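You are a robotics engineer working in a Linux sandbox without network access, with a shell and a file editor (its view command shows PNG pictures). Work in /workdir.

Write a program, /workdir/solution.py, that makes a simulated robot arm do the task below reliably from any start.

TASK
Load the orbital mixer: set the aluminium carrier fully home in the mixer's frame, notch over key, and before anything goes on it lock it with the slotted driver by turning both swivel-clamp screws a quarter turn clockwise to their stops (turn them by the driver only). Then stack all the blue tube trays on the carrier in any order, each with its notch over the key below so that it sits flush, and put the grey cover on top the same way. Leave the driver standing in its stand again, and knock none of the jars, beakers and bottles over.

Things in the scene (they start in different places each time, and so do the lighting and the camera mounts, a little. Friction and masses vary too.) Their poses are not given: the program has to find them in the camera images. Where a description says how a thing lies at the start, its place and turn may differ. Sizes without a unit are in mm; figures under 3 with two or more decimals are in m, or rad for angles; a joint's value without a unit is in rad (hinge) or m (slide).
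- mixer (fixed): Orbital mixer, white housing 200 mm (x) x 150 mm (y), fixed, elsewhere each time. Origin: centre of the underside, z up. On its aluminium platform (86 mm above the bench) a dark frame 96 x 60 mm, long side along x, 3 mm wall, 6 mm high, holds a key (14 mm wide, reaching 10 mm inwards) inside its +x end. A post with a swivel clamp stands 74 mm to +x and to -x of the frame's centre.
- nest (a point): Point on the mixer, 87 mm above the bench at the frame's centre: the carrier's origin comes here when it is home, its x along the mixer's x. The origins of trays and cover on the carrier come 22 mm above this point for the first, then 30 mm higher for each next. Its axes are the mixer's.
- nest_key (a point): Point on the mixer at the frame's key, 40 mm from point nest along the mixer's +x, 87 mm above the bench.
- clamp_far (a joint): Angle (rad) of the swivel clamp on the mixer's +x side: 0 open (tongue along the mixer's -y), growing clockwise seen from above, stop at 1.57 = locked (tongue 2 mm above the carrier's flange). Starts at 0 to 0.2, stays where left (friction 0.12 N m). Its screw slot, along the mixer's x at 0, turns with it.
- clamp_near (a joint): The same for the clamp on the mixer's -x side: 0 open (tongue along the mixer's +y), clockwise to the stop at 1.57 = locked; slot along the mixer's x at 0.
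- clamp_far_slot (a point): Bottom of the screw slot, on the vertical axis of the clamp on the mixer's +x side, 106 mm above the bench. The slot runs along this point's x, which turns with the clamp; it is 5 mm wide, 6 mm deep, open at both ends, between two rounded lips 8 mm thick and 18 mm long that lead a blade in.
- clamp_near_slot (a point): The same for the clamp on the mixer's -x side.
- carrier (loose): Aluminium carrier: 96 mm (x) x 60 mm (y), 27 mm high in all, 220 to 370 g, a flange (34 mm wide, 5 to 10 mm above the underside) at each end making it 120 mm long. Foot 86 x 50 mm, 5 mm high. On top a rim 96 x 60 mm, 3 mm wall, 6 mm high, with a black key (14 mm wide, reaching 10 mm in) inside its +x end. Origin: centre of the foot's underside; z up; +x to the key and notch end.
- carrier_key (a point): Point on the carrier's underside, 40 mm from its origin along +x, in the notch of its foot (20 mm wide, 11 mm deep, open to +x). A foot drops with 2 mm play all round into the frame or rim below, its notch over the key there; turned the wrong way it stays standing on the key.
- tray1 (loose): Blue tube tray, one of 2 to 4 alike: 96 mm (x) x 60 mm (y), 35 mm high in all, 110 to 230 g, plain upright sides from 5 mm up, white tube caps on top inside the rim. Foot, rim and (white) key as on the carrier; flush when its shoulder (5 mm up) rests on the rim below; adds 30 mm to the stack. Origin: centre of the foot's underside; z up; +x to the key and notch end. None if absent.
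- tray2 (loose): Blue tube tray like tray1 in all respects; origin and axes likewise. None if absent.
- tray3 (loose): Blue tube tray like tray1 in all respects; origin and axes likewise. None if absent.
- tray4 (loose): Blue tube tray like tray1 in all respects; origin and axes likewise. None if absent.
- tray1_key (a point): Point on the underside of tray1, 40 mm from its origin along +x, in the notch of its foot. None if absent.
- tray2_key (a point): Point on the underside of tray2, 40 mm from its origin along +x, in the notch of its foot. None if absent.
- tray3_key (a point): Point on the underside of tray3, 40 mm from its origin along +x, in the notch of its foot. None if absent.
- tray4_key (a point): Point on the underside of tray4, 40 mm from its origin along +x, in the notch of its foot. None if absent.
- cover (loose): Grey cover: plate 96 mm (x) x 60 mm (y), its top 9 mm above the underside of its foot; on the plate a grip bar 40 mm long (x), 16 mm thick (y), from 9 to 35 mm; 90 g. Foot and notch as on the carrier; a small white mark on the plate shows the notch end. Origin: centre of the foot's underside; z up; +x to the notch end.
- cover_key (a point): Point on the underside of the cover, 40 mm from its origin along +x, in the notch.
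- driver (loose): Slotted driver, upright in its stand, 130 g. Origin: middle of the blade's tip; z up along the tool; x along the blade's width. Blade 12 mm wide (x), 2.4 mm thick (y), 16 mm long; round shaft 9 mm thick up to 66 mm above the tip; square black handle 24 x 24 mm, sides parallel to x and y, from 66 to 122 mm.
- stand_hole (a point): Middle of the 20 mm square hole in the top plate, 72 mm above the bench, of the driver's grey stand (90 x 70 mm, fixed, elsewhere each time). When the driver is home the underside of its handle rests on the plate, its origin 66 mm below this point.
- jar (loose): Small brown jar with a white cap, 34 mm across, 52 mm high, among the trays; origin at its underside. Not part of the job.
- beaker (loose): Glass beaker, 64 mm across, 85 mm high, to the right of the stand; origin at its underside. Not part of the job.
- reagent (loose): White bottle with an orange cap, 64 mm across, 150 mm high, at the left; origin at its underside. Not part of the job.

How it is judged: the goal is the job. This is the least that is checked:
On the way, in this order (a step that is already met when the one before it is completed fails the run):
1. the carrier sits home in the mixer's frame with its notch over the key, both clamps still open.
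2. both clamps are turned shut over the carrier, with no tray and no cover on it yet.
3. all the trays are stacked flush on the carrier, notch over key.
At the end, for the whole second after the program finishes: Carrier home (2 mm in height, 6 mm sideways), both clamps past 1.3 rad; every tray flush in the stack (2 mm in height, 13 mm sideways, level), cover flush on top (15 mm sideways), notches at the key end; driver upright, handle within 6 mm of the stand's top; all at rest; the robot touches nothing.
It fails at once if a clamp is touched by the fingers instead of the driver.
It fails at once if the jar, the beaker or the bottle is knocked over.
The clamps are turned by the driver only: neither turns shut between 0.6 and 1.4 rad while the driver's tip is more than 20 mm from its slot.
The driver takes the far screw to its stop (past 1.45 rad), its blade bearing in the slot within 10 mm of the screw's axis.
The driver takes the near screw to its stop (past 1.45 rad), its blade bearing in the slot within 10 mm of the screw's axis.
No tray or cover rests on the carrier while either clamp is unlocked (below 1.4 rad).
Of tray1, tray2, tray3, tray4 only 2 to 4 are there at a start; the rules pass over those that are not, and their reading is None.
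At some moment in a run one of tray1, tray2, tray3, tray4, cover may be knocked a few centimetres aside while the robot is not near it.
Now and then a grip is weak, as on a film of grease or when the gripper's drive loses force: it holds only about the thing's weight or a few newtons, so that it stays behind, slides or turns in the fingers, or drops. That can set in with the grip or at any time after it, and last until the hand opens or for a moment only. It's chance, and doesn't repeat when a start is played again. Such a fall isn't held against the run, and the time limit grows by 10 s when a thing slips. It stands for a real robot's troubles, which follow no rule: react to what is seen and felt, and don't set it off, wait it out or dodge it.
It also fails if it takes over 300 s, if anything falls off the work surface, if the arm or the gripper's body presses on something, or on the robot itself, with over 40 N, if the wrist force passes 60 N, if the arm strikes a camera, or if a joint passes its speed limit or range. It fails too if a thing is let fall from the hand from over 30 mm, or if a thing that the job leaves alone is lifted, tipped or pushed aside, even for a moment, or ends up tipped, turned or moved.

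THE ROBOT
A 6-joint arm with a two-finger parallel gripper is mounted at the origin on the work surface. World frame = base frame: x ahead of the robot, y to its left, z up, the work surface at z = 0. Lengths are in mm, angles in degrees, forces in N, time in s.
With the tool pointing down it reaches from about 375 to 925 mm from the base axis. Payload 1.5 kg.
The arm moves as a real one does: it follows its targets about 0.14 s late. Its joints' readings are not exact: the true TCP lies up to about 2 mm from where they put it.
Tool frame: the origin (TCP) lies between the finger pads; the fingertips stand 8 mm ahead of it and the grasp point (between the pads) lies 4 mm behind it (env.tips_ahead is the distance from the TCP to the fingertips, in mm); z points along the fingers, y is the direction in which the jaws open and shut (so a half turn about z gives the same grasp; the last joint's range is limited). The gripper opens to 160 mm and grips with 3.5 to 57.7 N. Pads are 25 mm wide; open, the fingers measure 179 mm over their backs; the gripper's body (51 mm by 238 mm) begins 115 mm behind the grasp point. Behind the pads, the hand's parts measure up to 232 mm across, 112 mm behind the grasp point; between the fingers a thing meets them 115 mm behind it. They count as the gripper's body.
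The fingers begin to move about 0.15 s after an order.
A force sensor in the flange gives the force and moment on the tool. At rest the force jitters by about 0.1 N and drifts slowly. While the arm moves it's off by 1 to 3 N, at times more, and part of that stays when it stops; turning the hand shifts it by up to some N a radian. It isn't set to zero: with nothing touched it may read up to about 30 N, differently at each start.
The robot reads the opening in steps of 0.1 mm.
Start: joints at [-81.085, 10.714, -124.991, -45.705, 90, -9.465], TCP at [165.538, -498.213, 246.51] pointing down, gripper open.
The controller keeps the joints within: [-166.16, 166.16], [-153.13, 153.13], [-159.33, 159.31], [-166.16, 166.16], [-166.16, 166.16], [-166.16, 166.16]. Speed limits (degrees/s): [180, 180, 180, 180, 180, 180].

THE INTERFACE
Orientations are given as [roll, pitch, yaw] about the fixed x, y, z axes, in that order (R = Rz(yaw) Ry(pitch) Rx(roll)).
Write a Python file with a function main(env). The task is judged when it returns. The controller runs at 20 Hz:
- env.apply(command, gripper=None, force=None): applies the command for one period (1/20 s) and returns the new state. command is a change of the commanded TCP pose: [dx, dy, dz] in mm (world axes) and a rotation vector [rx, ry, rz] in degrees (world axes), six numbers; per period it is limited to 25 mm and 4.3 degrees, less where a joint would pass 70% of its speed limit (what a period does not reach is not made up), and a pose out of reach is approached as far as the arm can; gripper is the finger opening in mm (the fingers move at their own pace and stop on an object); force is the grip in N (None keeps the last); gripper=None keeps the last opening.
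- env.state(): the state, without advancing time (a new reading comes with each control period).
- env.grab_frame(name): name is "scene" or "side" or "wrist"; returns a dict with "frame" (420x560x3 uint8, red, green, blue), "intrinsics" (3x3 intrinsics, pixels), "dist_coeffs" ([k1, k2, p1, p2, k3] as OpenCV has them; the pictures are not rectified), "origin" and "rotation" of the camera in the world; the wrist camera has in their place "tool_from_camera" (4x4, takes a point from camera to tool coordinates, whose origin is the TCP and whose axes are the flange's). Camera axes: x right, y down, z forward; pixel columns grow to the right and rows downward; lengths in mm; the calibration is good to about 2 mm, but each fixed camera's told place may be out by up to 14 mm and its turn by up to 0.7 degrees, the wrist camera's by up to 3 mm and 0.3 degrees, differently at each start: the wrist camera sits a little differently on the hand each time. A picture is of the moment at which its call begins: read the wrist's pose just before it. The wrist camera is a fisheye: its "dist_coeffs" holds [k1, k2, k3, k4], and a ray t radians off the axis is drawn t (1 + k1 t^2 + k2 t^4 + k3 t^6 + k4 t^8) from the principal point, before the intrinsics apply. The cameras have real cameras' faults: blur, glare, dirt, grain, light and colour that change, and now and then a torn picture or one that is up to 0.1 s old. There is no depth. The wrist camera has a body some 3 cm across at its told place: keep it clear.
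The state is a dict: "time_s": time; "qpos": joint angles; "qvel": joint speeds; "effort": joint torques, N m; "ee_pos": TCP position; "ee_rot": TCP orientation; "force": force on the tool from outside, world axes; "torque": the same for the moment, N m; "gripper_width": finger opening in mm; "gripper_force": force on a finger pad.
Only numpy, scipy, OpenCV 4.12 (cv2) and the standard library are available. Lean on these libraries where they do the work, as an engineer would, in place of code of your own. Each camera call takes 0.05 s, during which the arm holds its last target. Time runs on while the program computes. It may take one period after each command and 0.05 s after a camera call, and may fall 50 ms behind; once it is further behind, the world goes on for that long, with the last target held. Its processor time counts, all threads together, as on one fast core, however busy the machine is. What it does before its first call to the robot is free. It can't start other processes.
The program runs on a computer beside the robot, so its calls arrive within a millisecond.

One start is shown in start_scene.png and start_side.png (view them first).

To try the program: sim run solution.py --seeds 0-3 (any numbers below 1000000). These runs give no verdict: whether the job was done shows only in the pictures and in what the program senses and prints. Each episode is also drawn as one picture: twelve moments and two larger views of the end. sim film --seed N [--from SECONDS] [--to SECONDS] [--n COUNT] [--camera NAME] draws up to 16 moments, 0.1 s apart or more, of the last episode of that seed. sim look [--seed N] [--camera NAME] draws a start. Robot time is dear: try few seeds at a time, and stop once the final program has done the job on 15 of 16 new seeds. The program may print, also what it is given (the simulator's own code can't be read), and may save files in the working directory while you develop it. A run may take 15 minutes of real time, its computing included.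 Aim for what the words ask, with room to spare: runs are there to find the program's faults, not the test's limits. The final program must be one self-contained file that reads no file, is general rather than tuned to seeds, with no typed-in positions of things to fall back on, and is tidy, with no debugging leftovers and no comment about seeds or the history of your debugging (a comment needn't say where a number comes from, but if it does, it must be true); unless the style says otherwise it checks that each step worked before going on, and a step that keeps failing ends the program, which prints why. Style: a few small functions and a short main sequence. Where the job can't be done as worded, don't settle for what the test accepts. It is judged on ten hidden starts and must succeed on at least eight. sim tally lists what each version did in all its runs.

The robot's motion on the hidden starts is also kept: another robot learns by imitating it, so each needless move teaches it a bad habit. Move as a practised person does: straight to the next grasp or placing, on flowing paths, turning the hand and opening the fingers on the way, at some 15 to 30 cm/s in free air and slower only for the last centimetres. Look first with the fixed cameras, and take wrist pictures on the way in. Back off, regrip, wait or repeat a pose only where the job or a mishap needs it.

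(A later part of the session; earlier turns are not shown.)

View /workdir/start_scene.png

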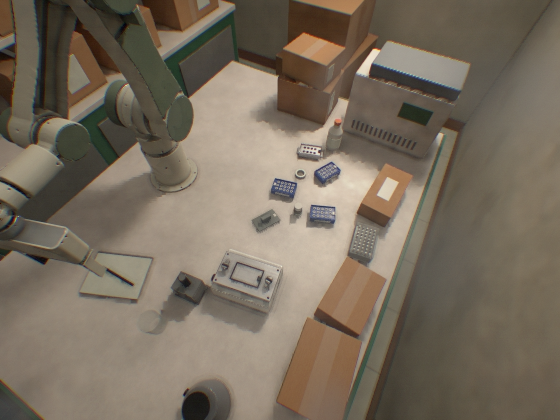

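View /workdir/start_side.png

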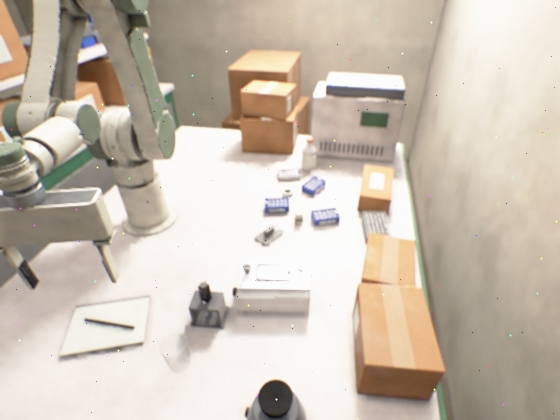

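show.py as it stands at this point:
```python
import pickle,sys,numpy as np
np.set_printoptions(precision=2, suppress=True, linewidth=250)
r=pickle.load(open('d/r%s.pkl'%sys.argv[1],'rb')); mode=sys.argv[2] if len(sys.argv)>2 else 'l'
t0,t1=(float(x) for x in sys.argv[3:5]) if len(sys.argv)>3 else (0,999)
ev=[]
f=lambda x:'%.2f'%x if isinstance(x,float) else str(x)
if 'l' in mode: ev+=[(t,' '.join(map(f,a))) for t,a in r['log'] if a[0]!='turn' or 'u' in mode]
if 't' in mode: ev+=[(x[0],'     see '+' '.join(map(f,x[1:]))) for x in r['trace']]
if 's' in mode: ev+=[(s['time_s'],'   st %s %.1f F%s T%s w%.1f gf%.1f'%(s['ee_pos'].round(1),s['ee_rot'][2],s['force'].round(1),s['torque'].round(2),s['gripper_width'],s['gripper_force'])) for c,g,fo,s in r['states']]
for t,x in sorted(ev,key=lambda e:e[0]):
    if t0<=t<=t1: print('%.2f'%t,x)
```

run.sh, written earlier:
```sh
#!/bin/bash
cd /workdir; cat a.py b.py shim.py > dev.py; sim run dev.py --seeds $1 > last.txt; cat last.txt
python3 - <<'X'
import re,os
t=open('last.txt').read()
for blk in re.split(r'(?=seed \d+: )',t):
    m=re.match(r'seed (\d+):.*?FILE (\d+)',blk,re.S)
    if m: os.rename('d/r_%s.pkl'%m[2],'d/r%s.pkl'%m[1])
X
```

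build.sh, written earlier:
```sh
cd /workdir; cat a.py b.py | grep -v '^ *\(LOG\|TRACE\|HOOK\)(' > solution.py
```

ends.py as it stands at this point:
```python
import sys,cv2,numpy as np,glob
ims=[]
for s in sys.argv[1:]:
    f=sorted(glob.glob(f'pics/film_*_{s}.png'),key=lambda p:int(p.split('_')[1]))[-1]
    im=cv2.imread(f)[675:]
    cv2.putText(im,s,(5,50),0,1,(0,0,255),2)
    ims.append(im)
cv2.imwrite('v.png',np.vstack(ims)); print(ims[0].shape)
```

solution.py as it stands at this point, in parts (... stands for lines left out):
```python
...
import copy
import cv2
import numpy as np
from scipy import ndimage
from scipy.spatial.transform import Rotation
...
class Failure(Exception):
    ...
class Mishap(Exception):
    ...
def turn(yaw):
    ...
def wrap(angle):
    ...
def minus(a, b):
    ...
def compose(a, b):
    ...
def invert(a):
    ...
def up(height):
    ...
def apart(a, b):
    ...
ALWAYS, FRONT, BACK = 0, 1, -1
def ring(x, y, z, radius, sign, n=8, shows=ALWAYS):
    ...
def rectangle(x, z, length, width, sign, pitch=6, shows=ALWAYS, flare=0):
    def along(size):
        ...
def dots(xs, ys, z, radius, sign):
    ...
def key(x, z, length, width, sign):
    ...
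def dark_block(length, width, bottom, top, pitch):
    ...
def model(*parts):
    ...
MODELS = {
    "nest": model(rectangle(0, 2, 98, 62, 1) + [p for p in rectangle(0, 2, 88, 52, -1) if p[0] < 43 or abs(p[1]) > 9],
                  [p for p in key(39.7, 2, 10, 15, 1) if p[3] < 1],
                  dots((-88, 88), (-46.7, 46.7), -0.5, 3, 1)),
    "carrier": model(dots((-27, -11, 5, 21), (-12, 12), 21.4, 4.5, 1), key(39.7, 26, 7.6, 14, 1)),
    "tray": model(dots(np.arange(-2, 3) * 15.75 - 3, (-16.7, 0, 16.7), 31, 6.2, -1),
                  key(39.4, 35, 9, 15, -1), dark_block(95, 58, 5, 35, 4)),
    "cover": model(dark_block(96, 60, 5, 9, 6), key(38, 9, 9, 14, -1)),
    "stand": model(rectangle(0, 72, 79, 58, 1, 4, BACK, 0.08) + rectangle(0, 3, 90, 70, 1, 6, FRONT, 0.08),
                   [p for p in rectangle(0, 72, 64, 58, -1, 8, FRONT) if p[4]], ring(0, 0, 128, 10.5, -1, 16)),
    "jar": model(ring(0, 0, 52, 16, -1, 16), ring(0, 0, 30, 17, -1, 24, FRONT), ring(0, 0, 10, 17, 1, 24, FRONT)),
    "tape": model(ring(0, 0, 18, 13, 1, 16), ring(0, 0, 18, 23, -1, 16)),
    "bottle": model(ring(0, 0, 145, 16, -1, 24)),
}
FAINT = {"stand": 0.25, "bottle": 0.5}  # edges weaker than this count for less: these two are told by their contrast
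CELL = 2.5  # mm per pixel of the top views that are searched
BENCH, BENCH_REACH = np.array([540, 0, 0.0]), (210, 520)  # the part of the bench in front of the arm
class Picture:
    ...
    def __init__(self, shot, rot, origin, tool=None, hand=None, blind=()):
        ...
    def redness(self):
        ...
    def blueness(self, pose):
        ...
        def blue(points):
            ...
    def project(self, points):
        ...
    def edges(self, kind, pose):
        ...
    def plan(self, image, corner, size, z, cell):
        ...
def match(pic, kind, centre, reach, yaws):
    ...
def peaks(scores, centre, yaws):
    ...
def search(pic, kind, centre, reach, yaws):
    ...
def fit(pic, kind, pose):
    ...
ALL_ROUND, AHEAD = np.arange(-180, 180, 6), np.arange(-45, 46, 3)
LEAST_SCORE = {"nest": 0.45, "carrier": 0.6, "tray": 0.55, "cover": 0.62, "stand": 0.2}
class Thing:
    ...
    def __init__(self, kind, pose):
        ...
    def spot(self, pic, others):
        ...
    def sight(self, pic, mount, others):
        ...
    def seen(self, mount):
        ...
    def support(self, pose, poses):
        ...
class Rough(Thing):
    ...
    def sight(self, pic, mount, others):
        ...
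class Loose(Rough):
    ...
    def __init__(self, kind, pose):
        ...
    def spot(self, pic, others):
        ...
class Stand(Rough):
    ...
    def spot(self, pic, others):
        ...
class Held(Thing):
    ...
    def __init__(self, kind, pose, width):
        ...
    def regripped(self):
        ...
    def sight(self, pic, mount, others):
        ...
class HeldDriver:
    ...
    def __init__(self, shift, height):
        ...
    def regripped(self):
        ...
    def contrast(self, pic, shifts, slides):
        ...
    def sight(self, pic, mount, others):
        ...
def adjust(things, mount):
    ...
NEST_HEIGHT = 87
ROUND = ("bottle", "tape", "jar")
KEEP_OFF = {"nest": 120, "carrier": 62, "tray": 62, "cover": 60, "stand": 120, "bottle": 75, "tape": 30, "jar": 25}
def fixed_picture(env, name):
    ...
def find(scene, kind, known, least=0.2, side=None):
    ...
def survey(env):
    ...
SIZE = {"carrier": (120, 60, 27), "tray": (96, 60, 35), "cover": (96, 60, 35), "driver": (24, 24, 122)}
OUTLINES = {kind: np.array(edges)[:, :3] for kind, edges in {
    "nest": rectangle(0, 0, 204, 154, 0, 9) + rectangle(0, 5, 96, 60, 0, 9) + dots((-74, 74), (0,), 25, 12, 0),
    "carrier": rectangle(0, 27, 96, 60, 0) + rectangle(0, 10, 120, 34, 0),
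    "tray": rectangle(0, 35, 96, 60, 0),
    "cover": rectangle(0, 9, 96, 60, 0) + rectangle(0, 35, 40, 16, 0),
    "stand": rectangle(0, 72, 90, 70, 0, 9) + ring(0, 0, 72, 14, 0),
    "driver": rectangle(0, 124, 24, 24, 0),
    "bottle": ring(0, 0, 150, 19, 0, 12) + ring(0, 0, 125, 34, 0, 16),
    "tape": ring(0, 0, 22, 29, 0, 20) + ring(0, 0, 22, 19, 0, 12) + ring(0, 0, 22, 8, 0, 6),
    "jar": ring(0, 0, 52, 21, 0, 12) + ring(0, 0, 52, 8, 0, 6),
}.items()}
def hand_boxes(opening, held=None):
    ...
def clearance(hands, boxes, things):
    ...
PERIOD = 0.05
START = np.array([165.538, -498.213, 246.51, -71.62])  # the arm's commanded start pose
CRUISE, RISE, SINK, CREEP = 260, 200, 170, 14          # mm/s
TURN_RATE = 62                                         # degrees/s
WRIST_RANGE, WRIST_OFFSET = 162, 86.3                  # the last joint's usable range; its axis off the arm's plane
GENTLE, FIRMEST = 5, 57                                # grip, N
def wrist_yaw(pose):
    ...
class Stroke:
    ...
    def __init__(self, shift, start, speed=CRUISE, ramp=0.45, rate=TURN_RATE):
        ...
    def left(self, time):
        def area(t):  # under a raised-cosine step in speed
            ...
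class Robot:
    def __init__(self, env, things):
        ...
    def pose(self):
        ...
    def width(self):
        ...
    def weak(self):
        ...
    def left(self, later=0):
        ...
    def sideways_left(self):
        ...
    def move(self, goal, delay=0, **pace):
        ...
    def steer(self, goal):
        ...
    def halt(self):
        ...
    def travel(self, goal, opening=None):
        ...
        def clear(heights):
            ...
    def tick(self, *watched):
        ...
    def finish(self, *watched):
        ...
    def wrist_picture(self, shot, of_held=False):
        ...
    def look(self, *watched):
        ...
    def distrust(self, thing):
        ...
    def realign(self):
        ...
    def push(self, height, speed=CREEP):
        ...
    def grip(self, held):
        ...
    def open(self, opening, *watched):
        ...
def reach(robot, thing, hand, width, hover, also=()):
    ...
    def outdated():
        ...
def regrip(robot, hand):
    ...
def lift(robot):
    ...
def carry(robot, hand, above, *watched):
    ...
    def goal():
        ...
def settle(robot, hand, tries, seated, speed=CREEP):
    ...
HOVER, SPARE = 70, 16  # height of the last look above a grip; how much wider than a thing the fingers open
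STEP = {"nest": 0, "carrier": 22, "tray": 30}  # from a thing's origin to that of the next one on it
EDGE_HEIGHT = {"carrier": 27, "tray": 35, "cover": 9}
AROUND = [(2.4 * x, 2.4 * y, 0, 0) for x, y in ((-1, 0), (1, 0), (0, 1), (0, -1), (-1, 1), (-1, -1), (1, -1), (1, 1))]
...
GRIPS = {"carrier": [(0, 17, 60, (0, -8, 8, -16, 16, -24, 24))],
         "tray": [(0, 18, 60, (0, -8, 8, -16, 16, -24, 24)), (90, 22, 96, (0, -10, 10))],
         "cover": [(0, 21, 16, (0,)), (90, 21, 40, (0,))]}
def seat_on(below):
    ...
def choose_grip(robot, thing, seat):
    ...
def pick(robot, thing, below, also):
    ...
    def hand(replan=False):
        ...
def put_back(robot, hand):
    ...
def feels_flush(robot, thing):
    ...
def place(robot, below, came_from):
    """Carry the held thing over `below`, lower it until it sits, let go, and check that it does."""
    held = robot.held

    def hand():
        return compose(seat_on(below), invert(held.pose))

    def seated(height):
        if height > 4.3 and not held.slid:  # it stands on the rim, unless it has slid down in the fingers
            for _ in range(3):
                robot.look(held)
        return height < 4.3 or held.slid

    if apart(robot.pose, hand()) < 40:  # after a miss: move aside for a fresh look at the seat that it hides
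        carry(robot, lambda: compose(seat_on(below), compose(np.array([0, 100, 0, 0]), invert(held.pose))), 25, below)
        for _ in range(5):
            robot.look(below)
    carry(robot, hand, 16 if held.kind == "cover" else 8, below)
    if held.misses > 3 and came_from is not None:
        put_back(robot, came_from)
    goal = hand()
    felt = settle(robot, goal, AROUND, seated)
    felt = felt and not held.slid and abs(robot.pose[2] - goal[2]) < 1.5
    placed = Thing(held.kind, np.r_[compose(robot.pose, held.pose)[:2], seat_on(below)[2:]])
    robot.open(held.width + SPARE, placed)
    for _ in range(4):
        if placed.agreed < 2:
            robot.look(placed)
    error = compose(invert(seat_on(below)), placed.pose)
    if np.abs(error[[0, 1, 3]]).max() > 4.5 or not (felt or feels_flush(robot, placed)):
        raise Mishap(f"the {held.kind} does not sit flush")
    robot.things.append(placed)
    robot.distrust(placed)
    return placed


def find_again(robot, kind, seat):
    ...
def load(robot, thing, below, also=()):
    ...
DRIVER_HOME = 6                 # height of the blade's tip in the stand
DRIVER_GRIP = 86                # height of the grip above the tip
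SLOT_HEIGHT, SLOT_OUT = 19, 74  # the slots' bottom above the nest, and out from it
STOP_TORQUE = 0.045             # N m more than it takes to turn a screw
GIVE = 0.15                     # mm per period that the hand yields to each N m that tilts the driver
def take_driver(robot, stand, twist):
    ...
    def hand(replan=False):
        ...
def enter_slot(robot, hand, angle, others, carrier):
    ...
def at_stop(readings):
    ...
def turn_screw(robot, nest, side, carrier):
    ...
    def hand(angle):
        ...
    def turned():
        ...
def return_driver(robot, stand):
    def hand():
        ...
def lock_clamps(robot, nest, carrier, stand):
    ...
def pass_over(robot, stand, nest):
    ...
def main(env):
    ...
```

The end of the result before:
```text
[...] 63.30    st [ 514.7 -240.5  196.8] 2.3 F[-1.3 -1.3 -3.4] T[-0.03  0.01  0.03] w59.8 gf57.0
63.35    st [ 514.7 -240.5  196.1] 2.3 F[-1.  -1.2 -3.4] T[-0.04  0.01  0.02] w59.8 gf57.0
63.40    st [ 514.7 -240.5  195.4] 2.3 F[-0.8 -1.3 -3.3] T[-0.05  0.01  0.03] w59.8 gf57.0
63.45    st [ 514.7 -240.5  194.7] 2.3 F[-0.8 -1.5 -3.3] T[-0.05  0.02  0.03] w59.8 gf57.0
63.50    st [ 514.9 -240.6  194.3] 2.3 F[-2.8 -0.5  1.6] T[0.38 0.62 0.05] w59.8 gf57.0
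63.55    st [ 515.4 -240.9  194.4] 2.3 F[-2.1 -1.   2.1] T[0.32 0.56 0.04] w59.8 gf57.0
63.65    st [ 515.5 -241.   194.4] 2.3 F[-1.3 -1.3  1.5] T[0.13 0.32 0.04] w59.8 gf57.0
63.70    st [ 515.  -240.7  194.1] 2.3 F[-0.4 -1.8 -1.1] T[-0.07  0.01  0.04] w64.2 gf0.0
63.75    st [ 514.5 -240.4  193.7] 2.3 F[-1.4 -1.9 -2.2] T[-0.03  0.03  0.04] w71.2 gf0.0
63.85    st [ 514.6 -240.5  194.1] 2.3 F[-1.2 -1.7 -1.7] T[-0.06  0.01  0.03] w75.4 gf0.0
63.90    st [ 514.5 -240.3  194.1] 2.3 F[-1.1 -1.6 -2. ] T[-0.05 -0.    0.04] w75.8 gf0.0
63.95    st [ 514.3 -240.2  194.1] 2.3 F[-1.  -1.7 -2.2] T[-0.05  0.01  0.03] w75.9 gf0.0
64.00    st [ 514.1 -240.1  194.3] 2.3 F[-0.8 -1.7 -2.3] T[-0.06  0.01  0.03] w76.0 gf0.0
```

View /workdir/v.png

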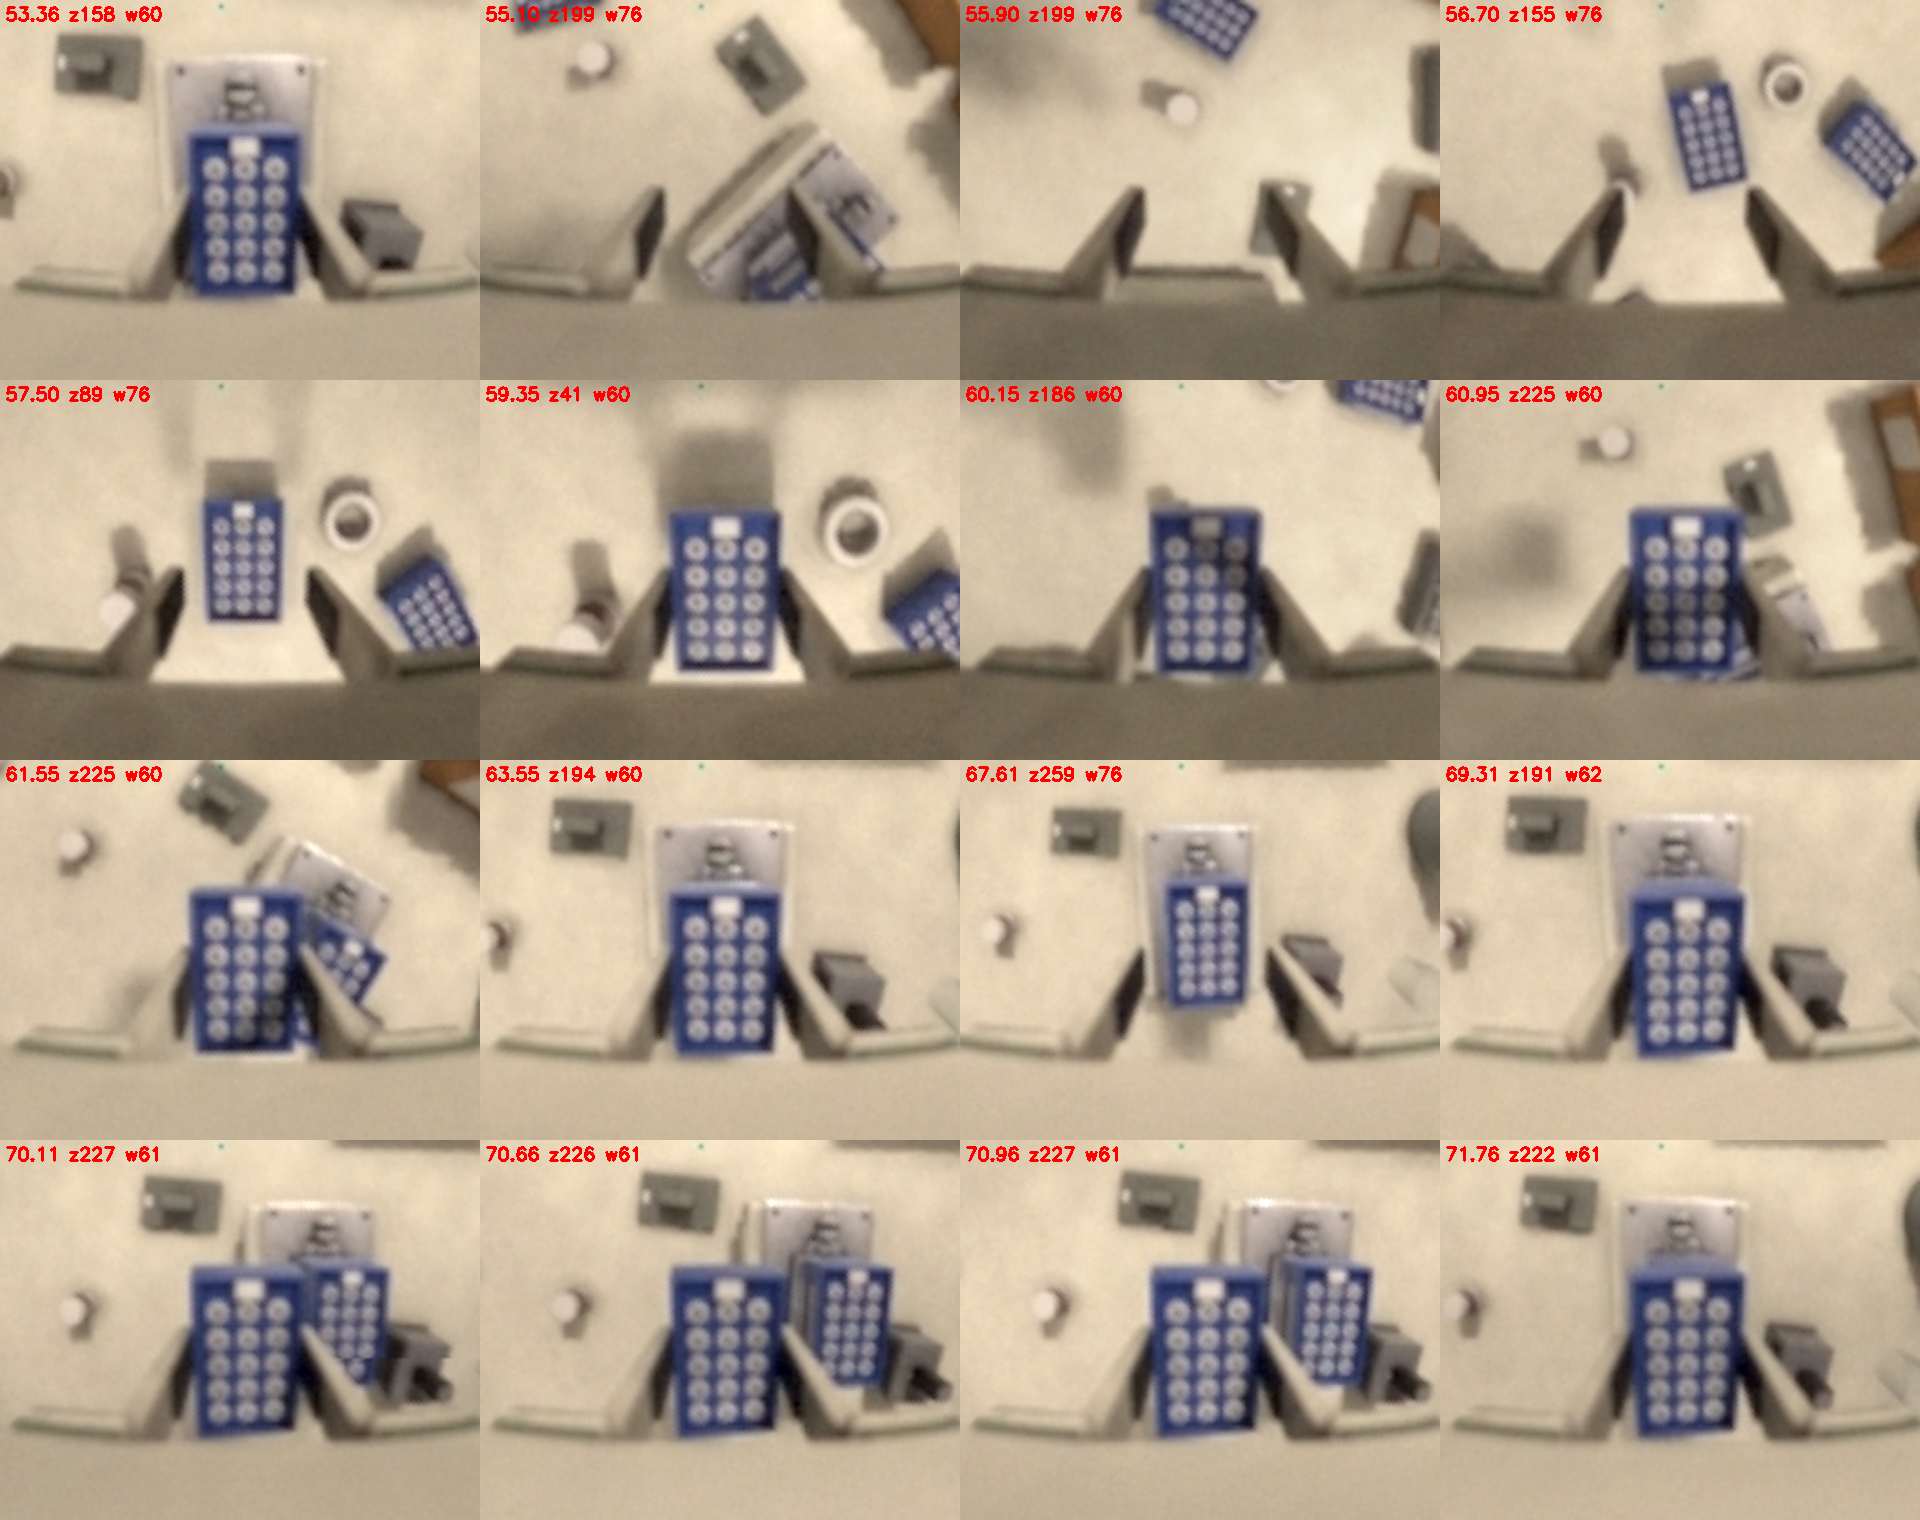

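```bash
cd /workdir && python3 - <<'E'
s=open('b.py').read()
old="    if np.abs(error[[0, 1, 3]]).max() > 4.5 or not (felt or feels_flush(robot, placed)):\n"
assert old in s
new="    allowed = 9 if held.kind == \"cover\" else 4.5  # the cover's outline is hard to tell from the stack below it\n    if np.abs(error[[0, 1, 3]]).max() > allowed or not (felt or feels_flush(robot, placed)):\n"
open('b.py','w').write(s.replace(old,new))
E
bash build.sh; grep -n -B8 -A8 "allowed = " solution.py; sim run solution.py --seeds 300-305 | grep -v drawn
cat > ends.py <<'E'
import sys,cv2,numpy as np,glob
ims=[]
for s in sys.argv[1:]:
    f=sorted(glob.glob(f'pics/film_*_{s}.png'),key=lambda p:int(p.split('_')[1]))[-1]
    im=cv2.imread(f)[675:]
    a=cv2.resize(im[130:280,80:440],None,fx=2,fy=2,interpolation=cv2.INTER_CUBIC)
    b=cv2.resize(im[150:420,740:1000],(520,540),interpolation=cv2.INTER_CUBIC)
    a=np.vstack([a,np.zeros((240,720,3),np.uint8)])[:, :]
    im=np.hstack([cv2.resize(im[60:330,60:480],(840,540),interpolation=cv2.INTER_CUBIC),b])
    cv2.putText(im,s,(5,50),0,1,(0,0,255),2)
    ims.append(im)
cv2.imwrite('v.png',np.vstack(ims))
E
python3 ends.py 300 301 302; cp v.png v1.png; python3 ends.py 303 304 305
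```

```text
855-    felt = settle(robot, goal, AROUND, seated)
856-    felt = felt and not held.slid and abs(robot.pose[2] - goal[2]) < 1.5
857-    placed = Thing(held.kind, np.r_[compose(robot.pose, held.pose)[:2], seat_on(below)[2:]])
858-    robot.open(held.width + SPARE, placed)
859-    for _ in range(4):
860-        if placed.agreed < 2:
861-            robot.look(placed)
862-    error = compose(invert(seat_on(below)), placed.pose)
863:    allowed = 9 if held.kind == "cover" else 4.5  # the cover's outline is hard to tell from the stack below it
864-    if np.abs(error[[0, 1, 3]]).max() > allowed or not (felt or feels_flush(robot, placed)):
865-        raise Mishap(f"the {held.kind} does not sit flush")
866-    robot.things.append(placed)
867-    robot.distrust(placed)
868-    return placed
869-
870-
871-def find_again(robot, kind, seat):
seed 300: ran (66.1 s, 2.3 s of it while the program computed)
  peaks (forces smoothed over 0.04 s; joint_speed as a share of its limit): {'wrist_N': 11.57, 'joint_speed': 0.43}
  printed:
    done: carrier locked, 2 trays and the cover stacked
seed 301: ran (77.38 s, 2.38 s of it while the program computed)
  peaks (forces smoothed over 0.04 s; joint_speed as a share of its limit): {'wrist_N': 19.2, 'joint_speed': 0.48}
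  printed:
    done: carrier locked, 4 trays and the cover stacked
seed 302: ran (84.38 s, 2.38 s of it while the program computed)
  peaks (forces smoothed over 0.04 s; joint_speed as a share of its limit): {'wrist_N': 17.53, 'joint_speed': 0.52}
  printed:
    tray: the grip is weak
    tray: the grip is weak
    done: carrier locked, 4 trays and the cover stacked
seed 303: ran (112.53 s, 3.78 s of it while the program computed)
  peaks (forces smoothed over 0.04 s; joint_speed as a share of its limit): {'wrist_N': 10.98, 'joint_speed': 0.53}
  printed:
    tray: the tray does not sit flush
    tray: the tray does not sit flush
    done: carrier locked, 4 trays and the cover stacked
seed 304: ran (70.02 s, 2.32 s of it while the program computed)
  peaks (forces smoothed over 0.04 s; joint_speed as a share of its limit): {'wrist_N': 10.21, 'joint_speed': 0.48}
  printed:
    done: carrier locked, 3 trays and the cover stacked
seed 305: ran (67.63 s, 2.18 s of it while the program computed)
  peaks (forces smoothed over 0.04 s; joint_speed as a share of its limit): {'wrist_N': 10.86, 'joint_speed': 0.45}
  printed:
    tray: the grip is weak
    done: carrier locked, 2 trays and the cover stacked
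6 run
```

View /workdir/v1.png

View /workdir/v.png

```bash
cd /workdir && bash run.sh 303 | grep -v drawn; python3 show.py 303 l 1 999 | cut -c1-170
```

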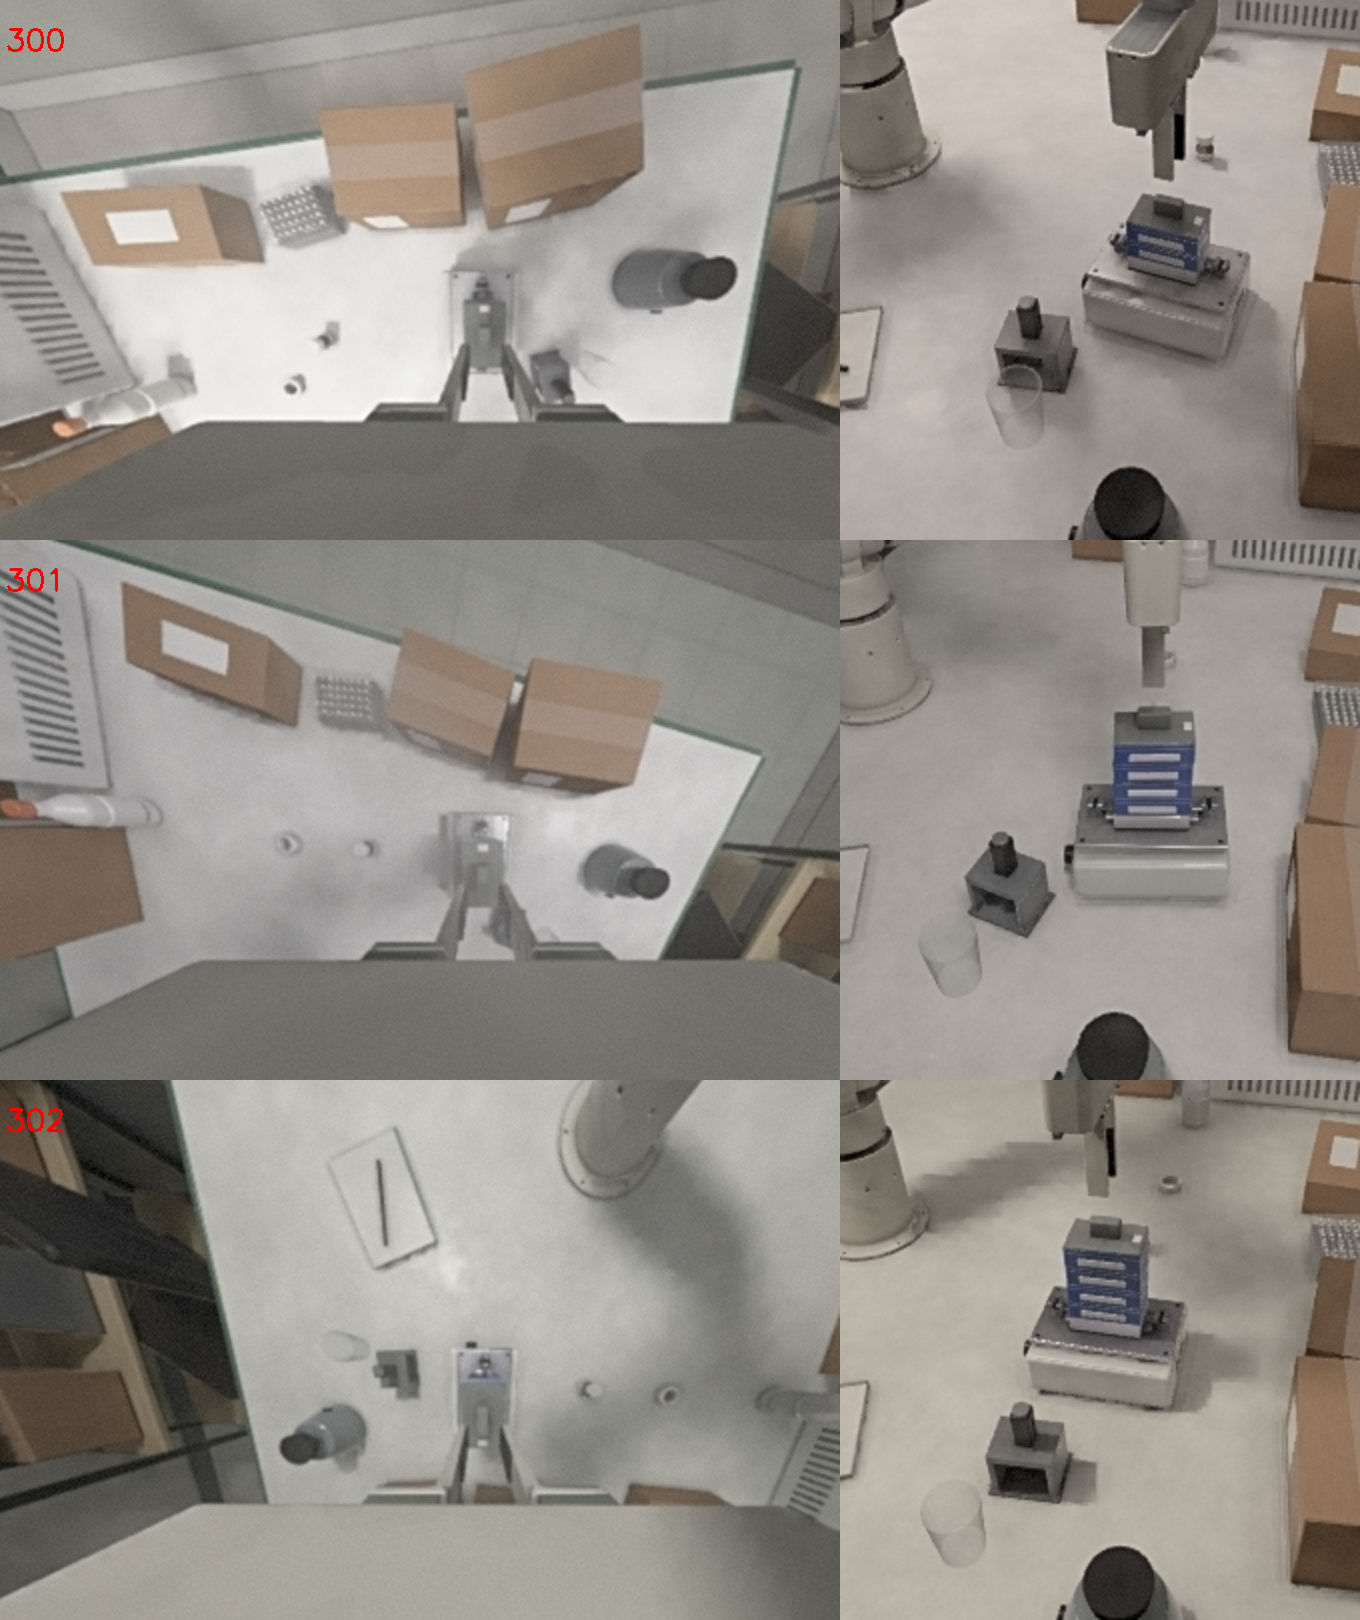

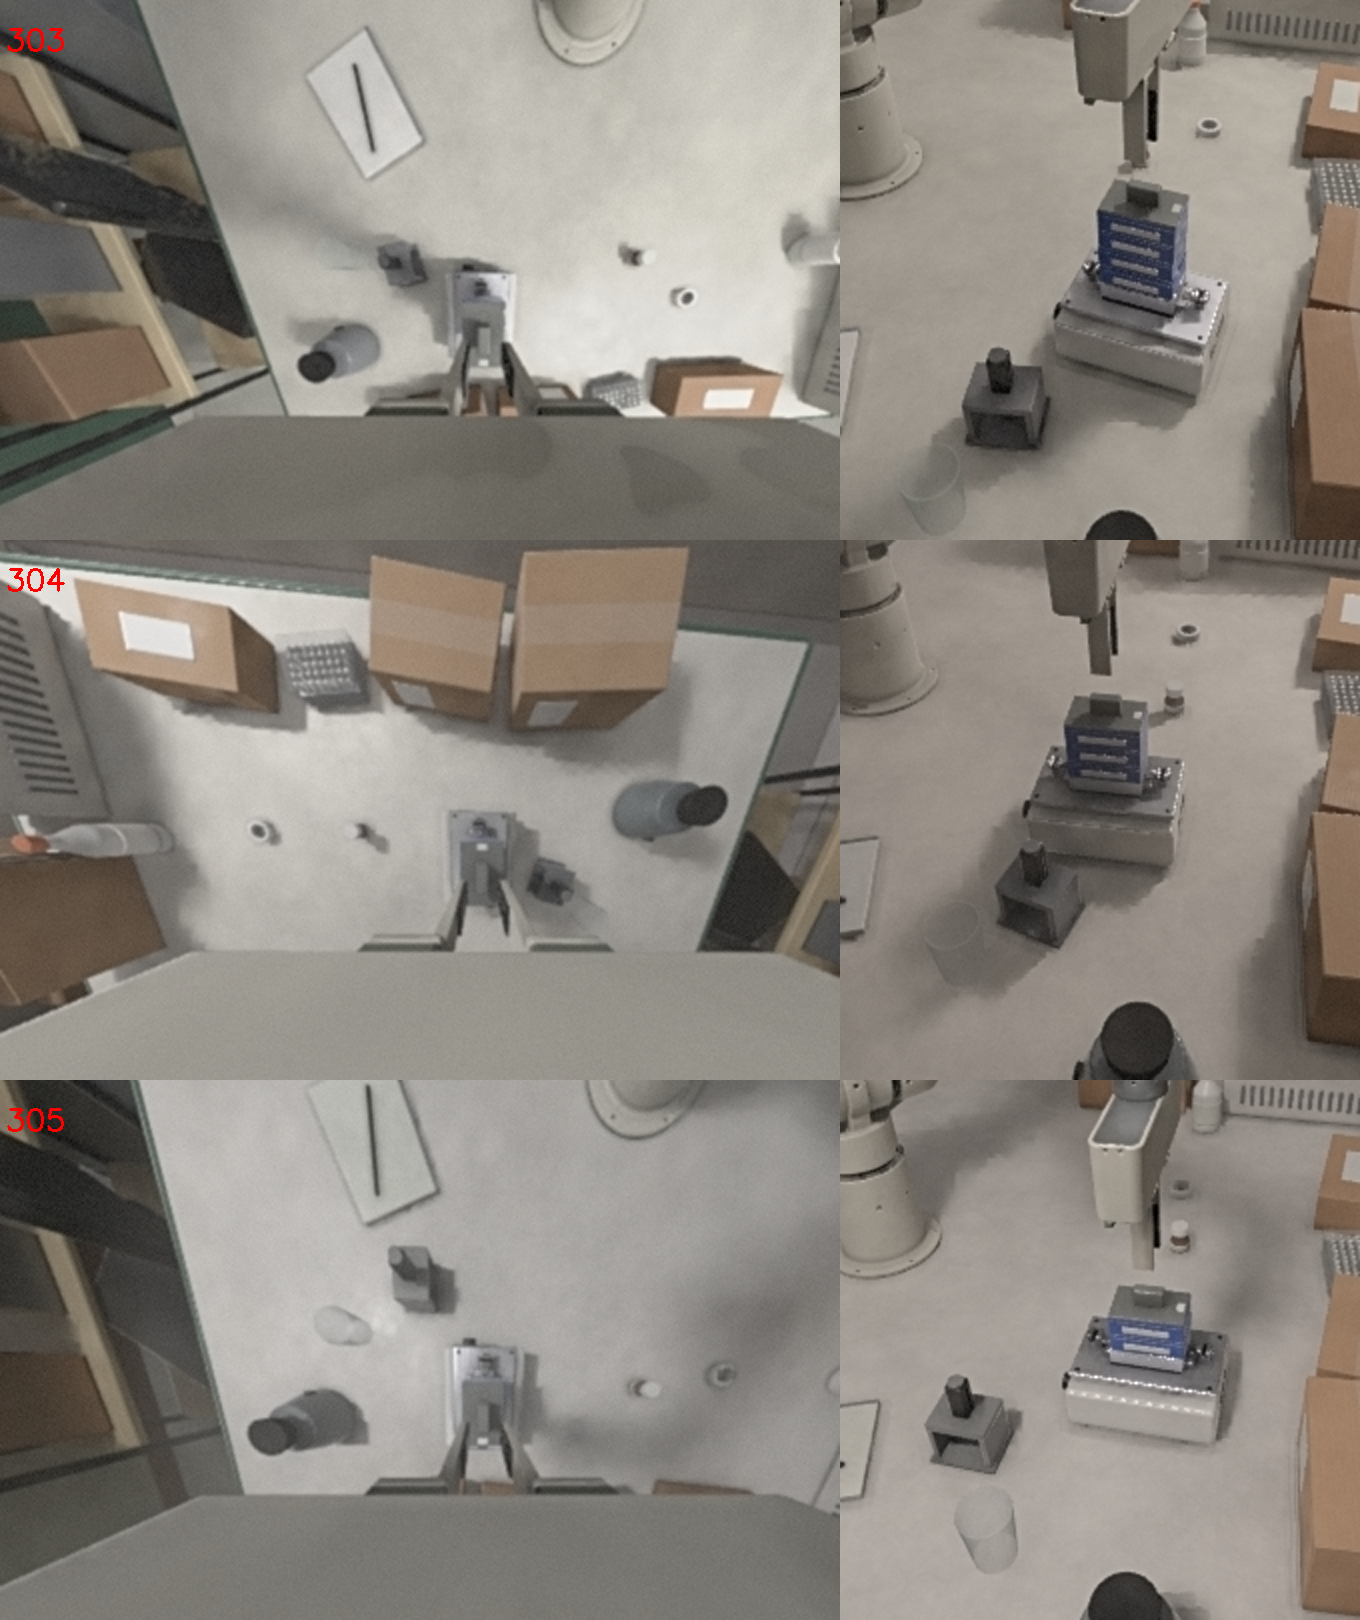

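```text
seed 303: ran (97.29 s, 3.04 s of it while the program computed)
  peaks (forces smoothed over 0.04 s; joint_speed as a share of its limit): {'wrist_N': 15.15, 'joint_speed': 0.53}
  printed:
    carrier: the carrier does not sit flush
    driver: the grip is weak
    done: carrier locked, 4 trays and the cover stacked
    END 95.925 FILE 1799227370428093580
1 run
3.97 grip carrier [431.31 325.6    0.   -18.  ] (np.float64(19.69314278651907), array([ 0.,  0., 17.,  0.]), 60)
7.70 at grip carrier [0.17 0.1  1.07 0.01] [431.16 328.71   0.01 -15.21] [-0.24 -1.05 -0.89  0.05  0.06  0.46]
11.55 above [-0.74  1.06 27.11 -0.08] held [ -2.17  -0.01 -25.42  -0.98] True below [ 574.54 -260.38   86.9    -6.28] [ 0.01 -2.08 -0.67  0.09  0.09  0.38]
13.45 landed None True [ 0.53 -0.57 -1.25 -0.13]
13.75 placed 2 False [ 1.43 -0.77 -0.02 -0.15]
15.55 felt top True 2.35
15.55 MISHAP the carrier does not sit flush
16.55 find_again [(np.float32(0.93021035), array([ 576.09, -261.76,   87.  ,   -6.  ])), (np.float32(0.70841646), array([ 568.59, -261.76,   57.  ,   -6.  ])), (np.float3
16.55 grip carrier [ 576.09 -261.76   90.     -6.  ] (np.float64(125.3320672152866), array([ 0.,  0., 17.,  0.]), 60)
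18.35 at grip carrier [-0.57 -0.12  0.29 -0.03] [ 576.78 -261.18   89.92   -7.24] [ 0.17 -2.08 -0.81  0.08  0.07  0.41]
21.40 above [ 0.41  0.61 26.63  0.12] held [ -0.28   0.04 -17.94  -0.02] True below [ 575.12 -260.29   87.08   -6.48] [ 0.88 -1.67 -1.91  0.2   0.04  0.39]
23.05 landed None True [ 0.44 -0.46  2.07  0.07]
23.35 placed 2 False [ 0.62 -0.61  0.06 -0.13]
25.40 felt top True -0.76
27.30 at grip stand [-0.52  0.98 -0.01  0.02] [ 442.47 -424.7    -0.01    7.88] [ 0.66 -1.7  -1.81  0.19  0.03  0.39]
28.60 driver 24.03 [  0.     0.   -82.05   0.  ]
28.65 REGRIP
32.70 over slot [ -0.61   0.   -82.05   0.  ] [ 0.25 -1.95 -1.2   0.08 -0.22  0.48]
33.65 landed None True [ 0.75 -0.46  0.37  0.  ]
36.05 stop True 121.00 3.08 [-0.09  0.64  0.67] [0.57 0.57 0.57 0.57 0.57 0.58 0.59 0.57 0.6  0.63 0.64 0.66 0.64 0.67] 23.79
39.55 over slot [ -2.61   0.   -82.05   0.  ] [-1.3  -1.95 -1.15  0.06 -0.26  0.52]
40.50 landed None True [ 0.88 -0.61  0.31  0.  ]
42.95 stop True 122.03 0.57 [ 0.07 -0.03  0.71] [0.58 0.59 0.59 0.58 0.6  0.58 0.6  0.59 0.64 0.61 0.64 0.66 0.68 0.71] 23.79
47.40 landed None False [-0.05 -0.05 -3.95 -0.01]
48.85 driver home [ 0.83 -1.14  0.61 -0.01]
49.15 grip tray [ 632.69   38.84    0.   -150.  ] (np.float64(305.62192904310155), array([ 0.,  0., 18.,  0.]), 60)
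53.81 at grip tray [-0.76  0.    0.31  0.02] [ 631.92   40.03    0.11 -148.41] [-1.31 -1.91 -1.01  0.07 -0.25  0.53]
57.66 above [ 0.34  0.61 14.57 -0.04] held [  0.79   0.1  -18.05  -0.38] False below [ 573.74 -261.96   87.11   -5.99] [-0.77 -1.75 -0.45  0.06 -0.32  0.6 ]
58.41 landed None True [ 0.52 -0.25  0.7   0.02]
58.71 placed 2 True [ 1.22 -0.47  0.16  0.08]
58.71 grip tray [602.69 172.68   0.    -5.69] (np.float64(82.17065658626109), array([24.,  0., 18.,  0.]), 60)
60.90 grip tray [581.92 198.78   0.01  -5.05] (np.float64(1141.7103372640483), array([24.,  0., 18.,  0.]), 60)
62.38 at grip tray [ 5.84 -1.74  5.48 -0.15] [581.54 198.58   0.1   -4.45] [-0.81 -1.81 -0.25  0.04 -0.31  0.59]
65.78 above [ 0.12  1.6  14.63  0.04] held [-27.98   0.04 -23.3   -0.09] False below [ 574.72 -262.51  109.05   -5.38] [-1.01 -1.74 -0.06  0.06 -0.26  0.57]
66.98 landed None False [ 0.17 -0.14 -3.77 -0.01]
67.28 placed 2 False [ 1.85 -0.12  0.12  0.12]
69.48 felt top True -0.94
69.48 grip tray [466.49 203.63   0.04 -10.23] (np.float64(54.13968563495003), array([-8.,  0., 18.,  0.]), 60)
72.88 at grip tray [0.64 0.75 1.72 0.06] [466.81 203.73   0.08 -10.6 ] [-1.08 -1.83  0.05  0.04 -0.25  0.57]
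76.43 above [-0.81  1.46 15.56  0.  ] held [  7.59   0.01 -19.08  -0.38] False below [ 576.72 -262.59  139.06   -4.99] [-1.19 -1.86  0.56  0.04 -0.23  0.53]
77.28 landed None True [ 1.01 -0.43 -0.12  0.01]
77.58 placed 2 True [ 1.37 -0.57  0.01 -0.02]
77.58 grip tray [ 601.32  344.46   -0.   -181.96] (np.float64(315.22574604652846), array([  0.,   0.,  18., 180.]), 60)
81.62 at grip tray [-0.42 -0.17  0.63  0.  ] [ 601.31  344.7    -0.02 -181.79] [-1.22 -1.83  0.54  0.04 -0.22  0.54]
86.17 above [-0.42  0.33 14.14  0.09] held [  -0.29   -0.07  -18.72 -179.87] False below [ 575.69 -263.91  169.01   -4.47] [-1.15 -1.88  0.52  0.05 -0.23  0.5 ]
87.03 landed None True [ 0.79 -0.49 -0.13  0.01]
87.33 placed 2 True [ 1.36 -0.49 -0.17  0.05]
87.33 grip cover [443.34 -56.48   0.    60.  ] (np.float64(258.1243518646876), array([  0.,   0.,  21., 180.]), 16)
90.33 at grip cover [ 3.28 -1.21  1.95  0.01] [439.34 -58.8    0.02  58.22] [-1.08 -1.88  0.46  0.05 -0.25  0.5 ]
93.38 above [-3.05  3.17 17.18  0.29] held [ -2.29   0.   -22.89 179.94] False below [ 577.   -265.    198.86   -4.05] [-1.42 -1.72  0.38  0.11 -0.18  0.48]
94.88 landed None True [ 0.67 -0.54 -1.35  0.  ]
95.17 placed 2 True [ 0.99 -1.05  0.01  0.45]
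```

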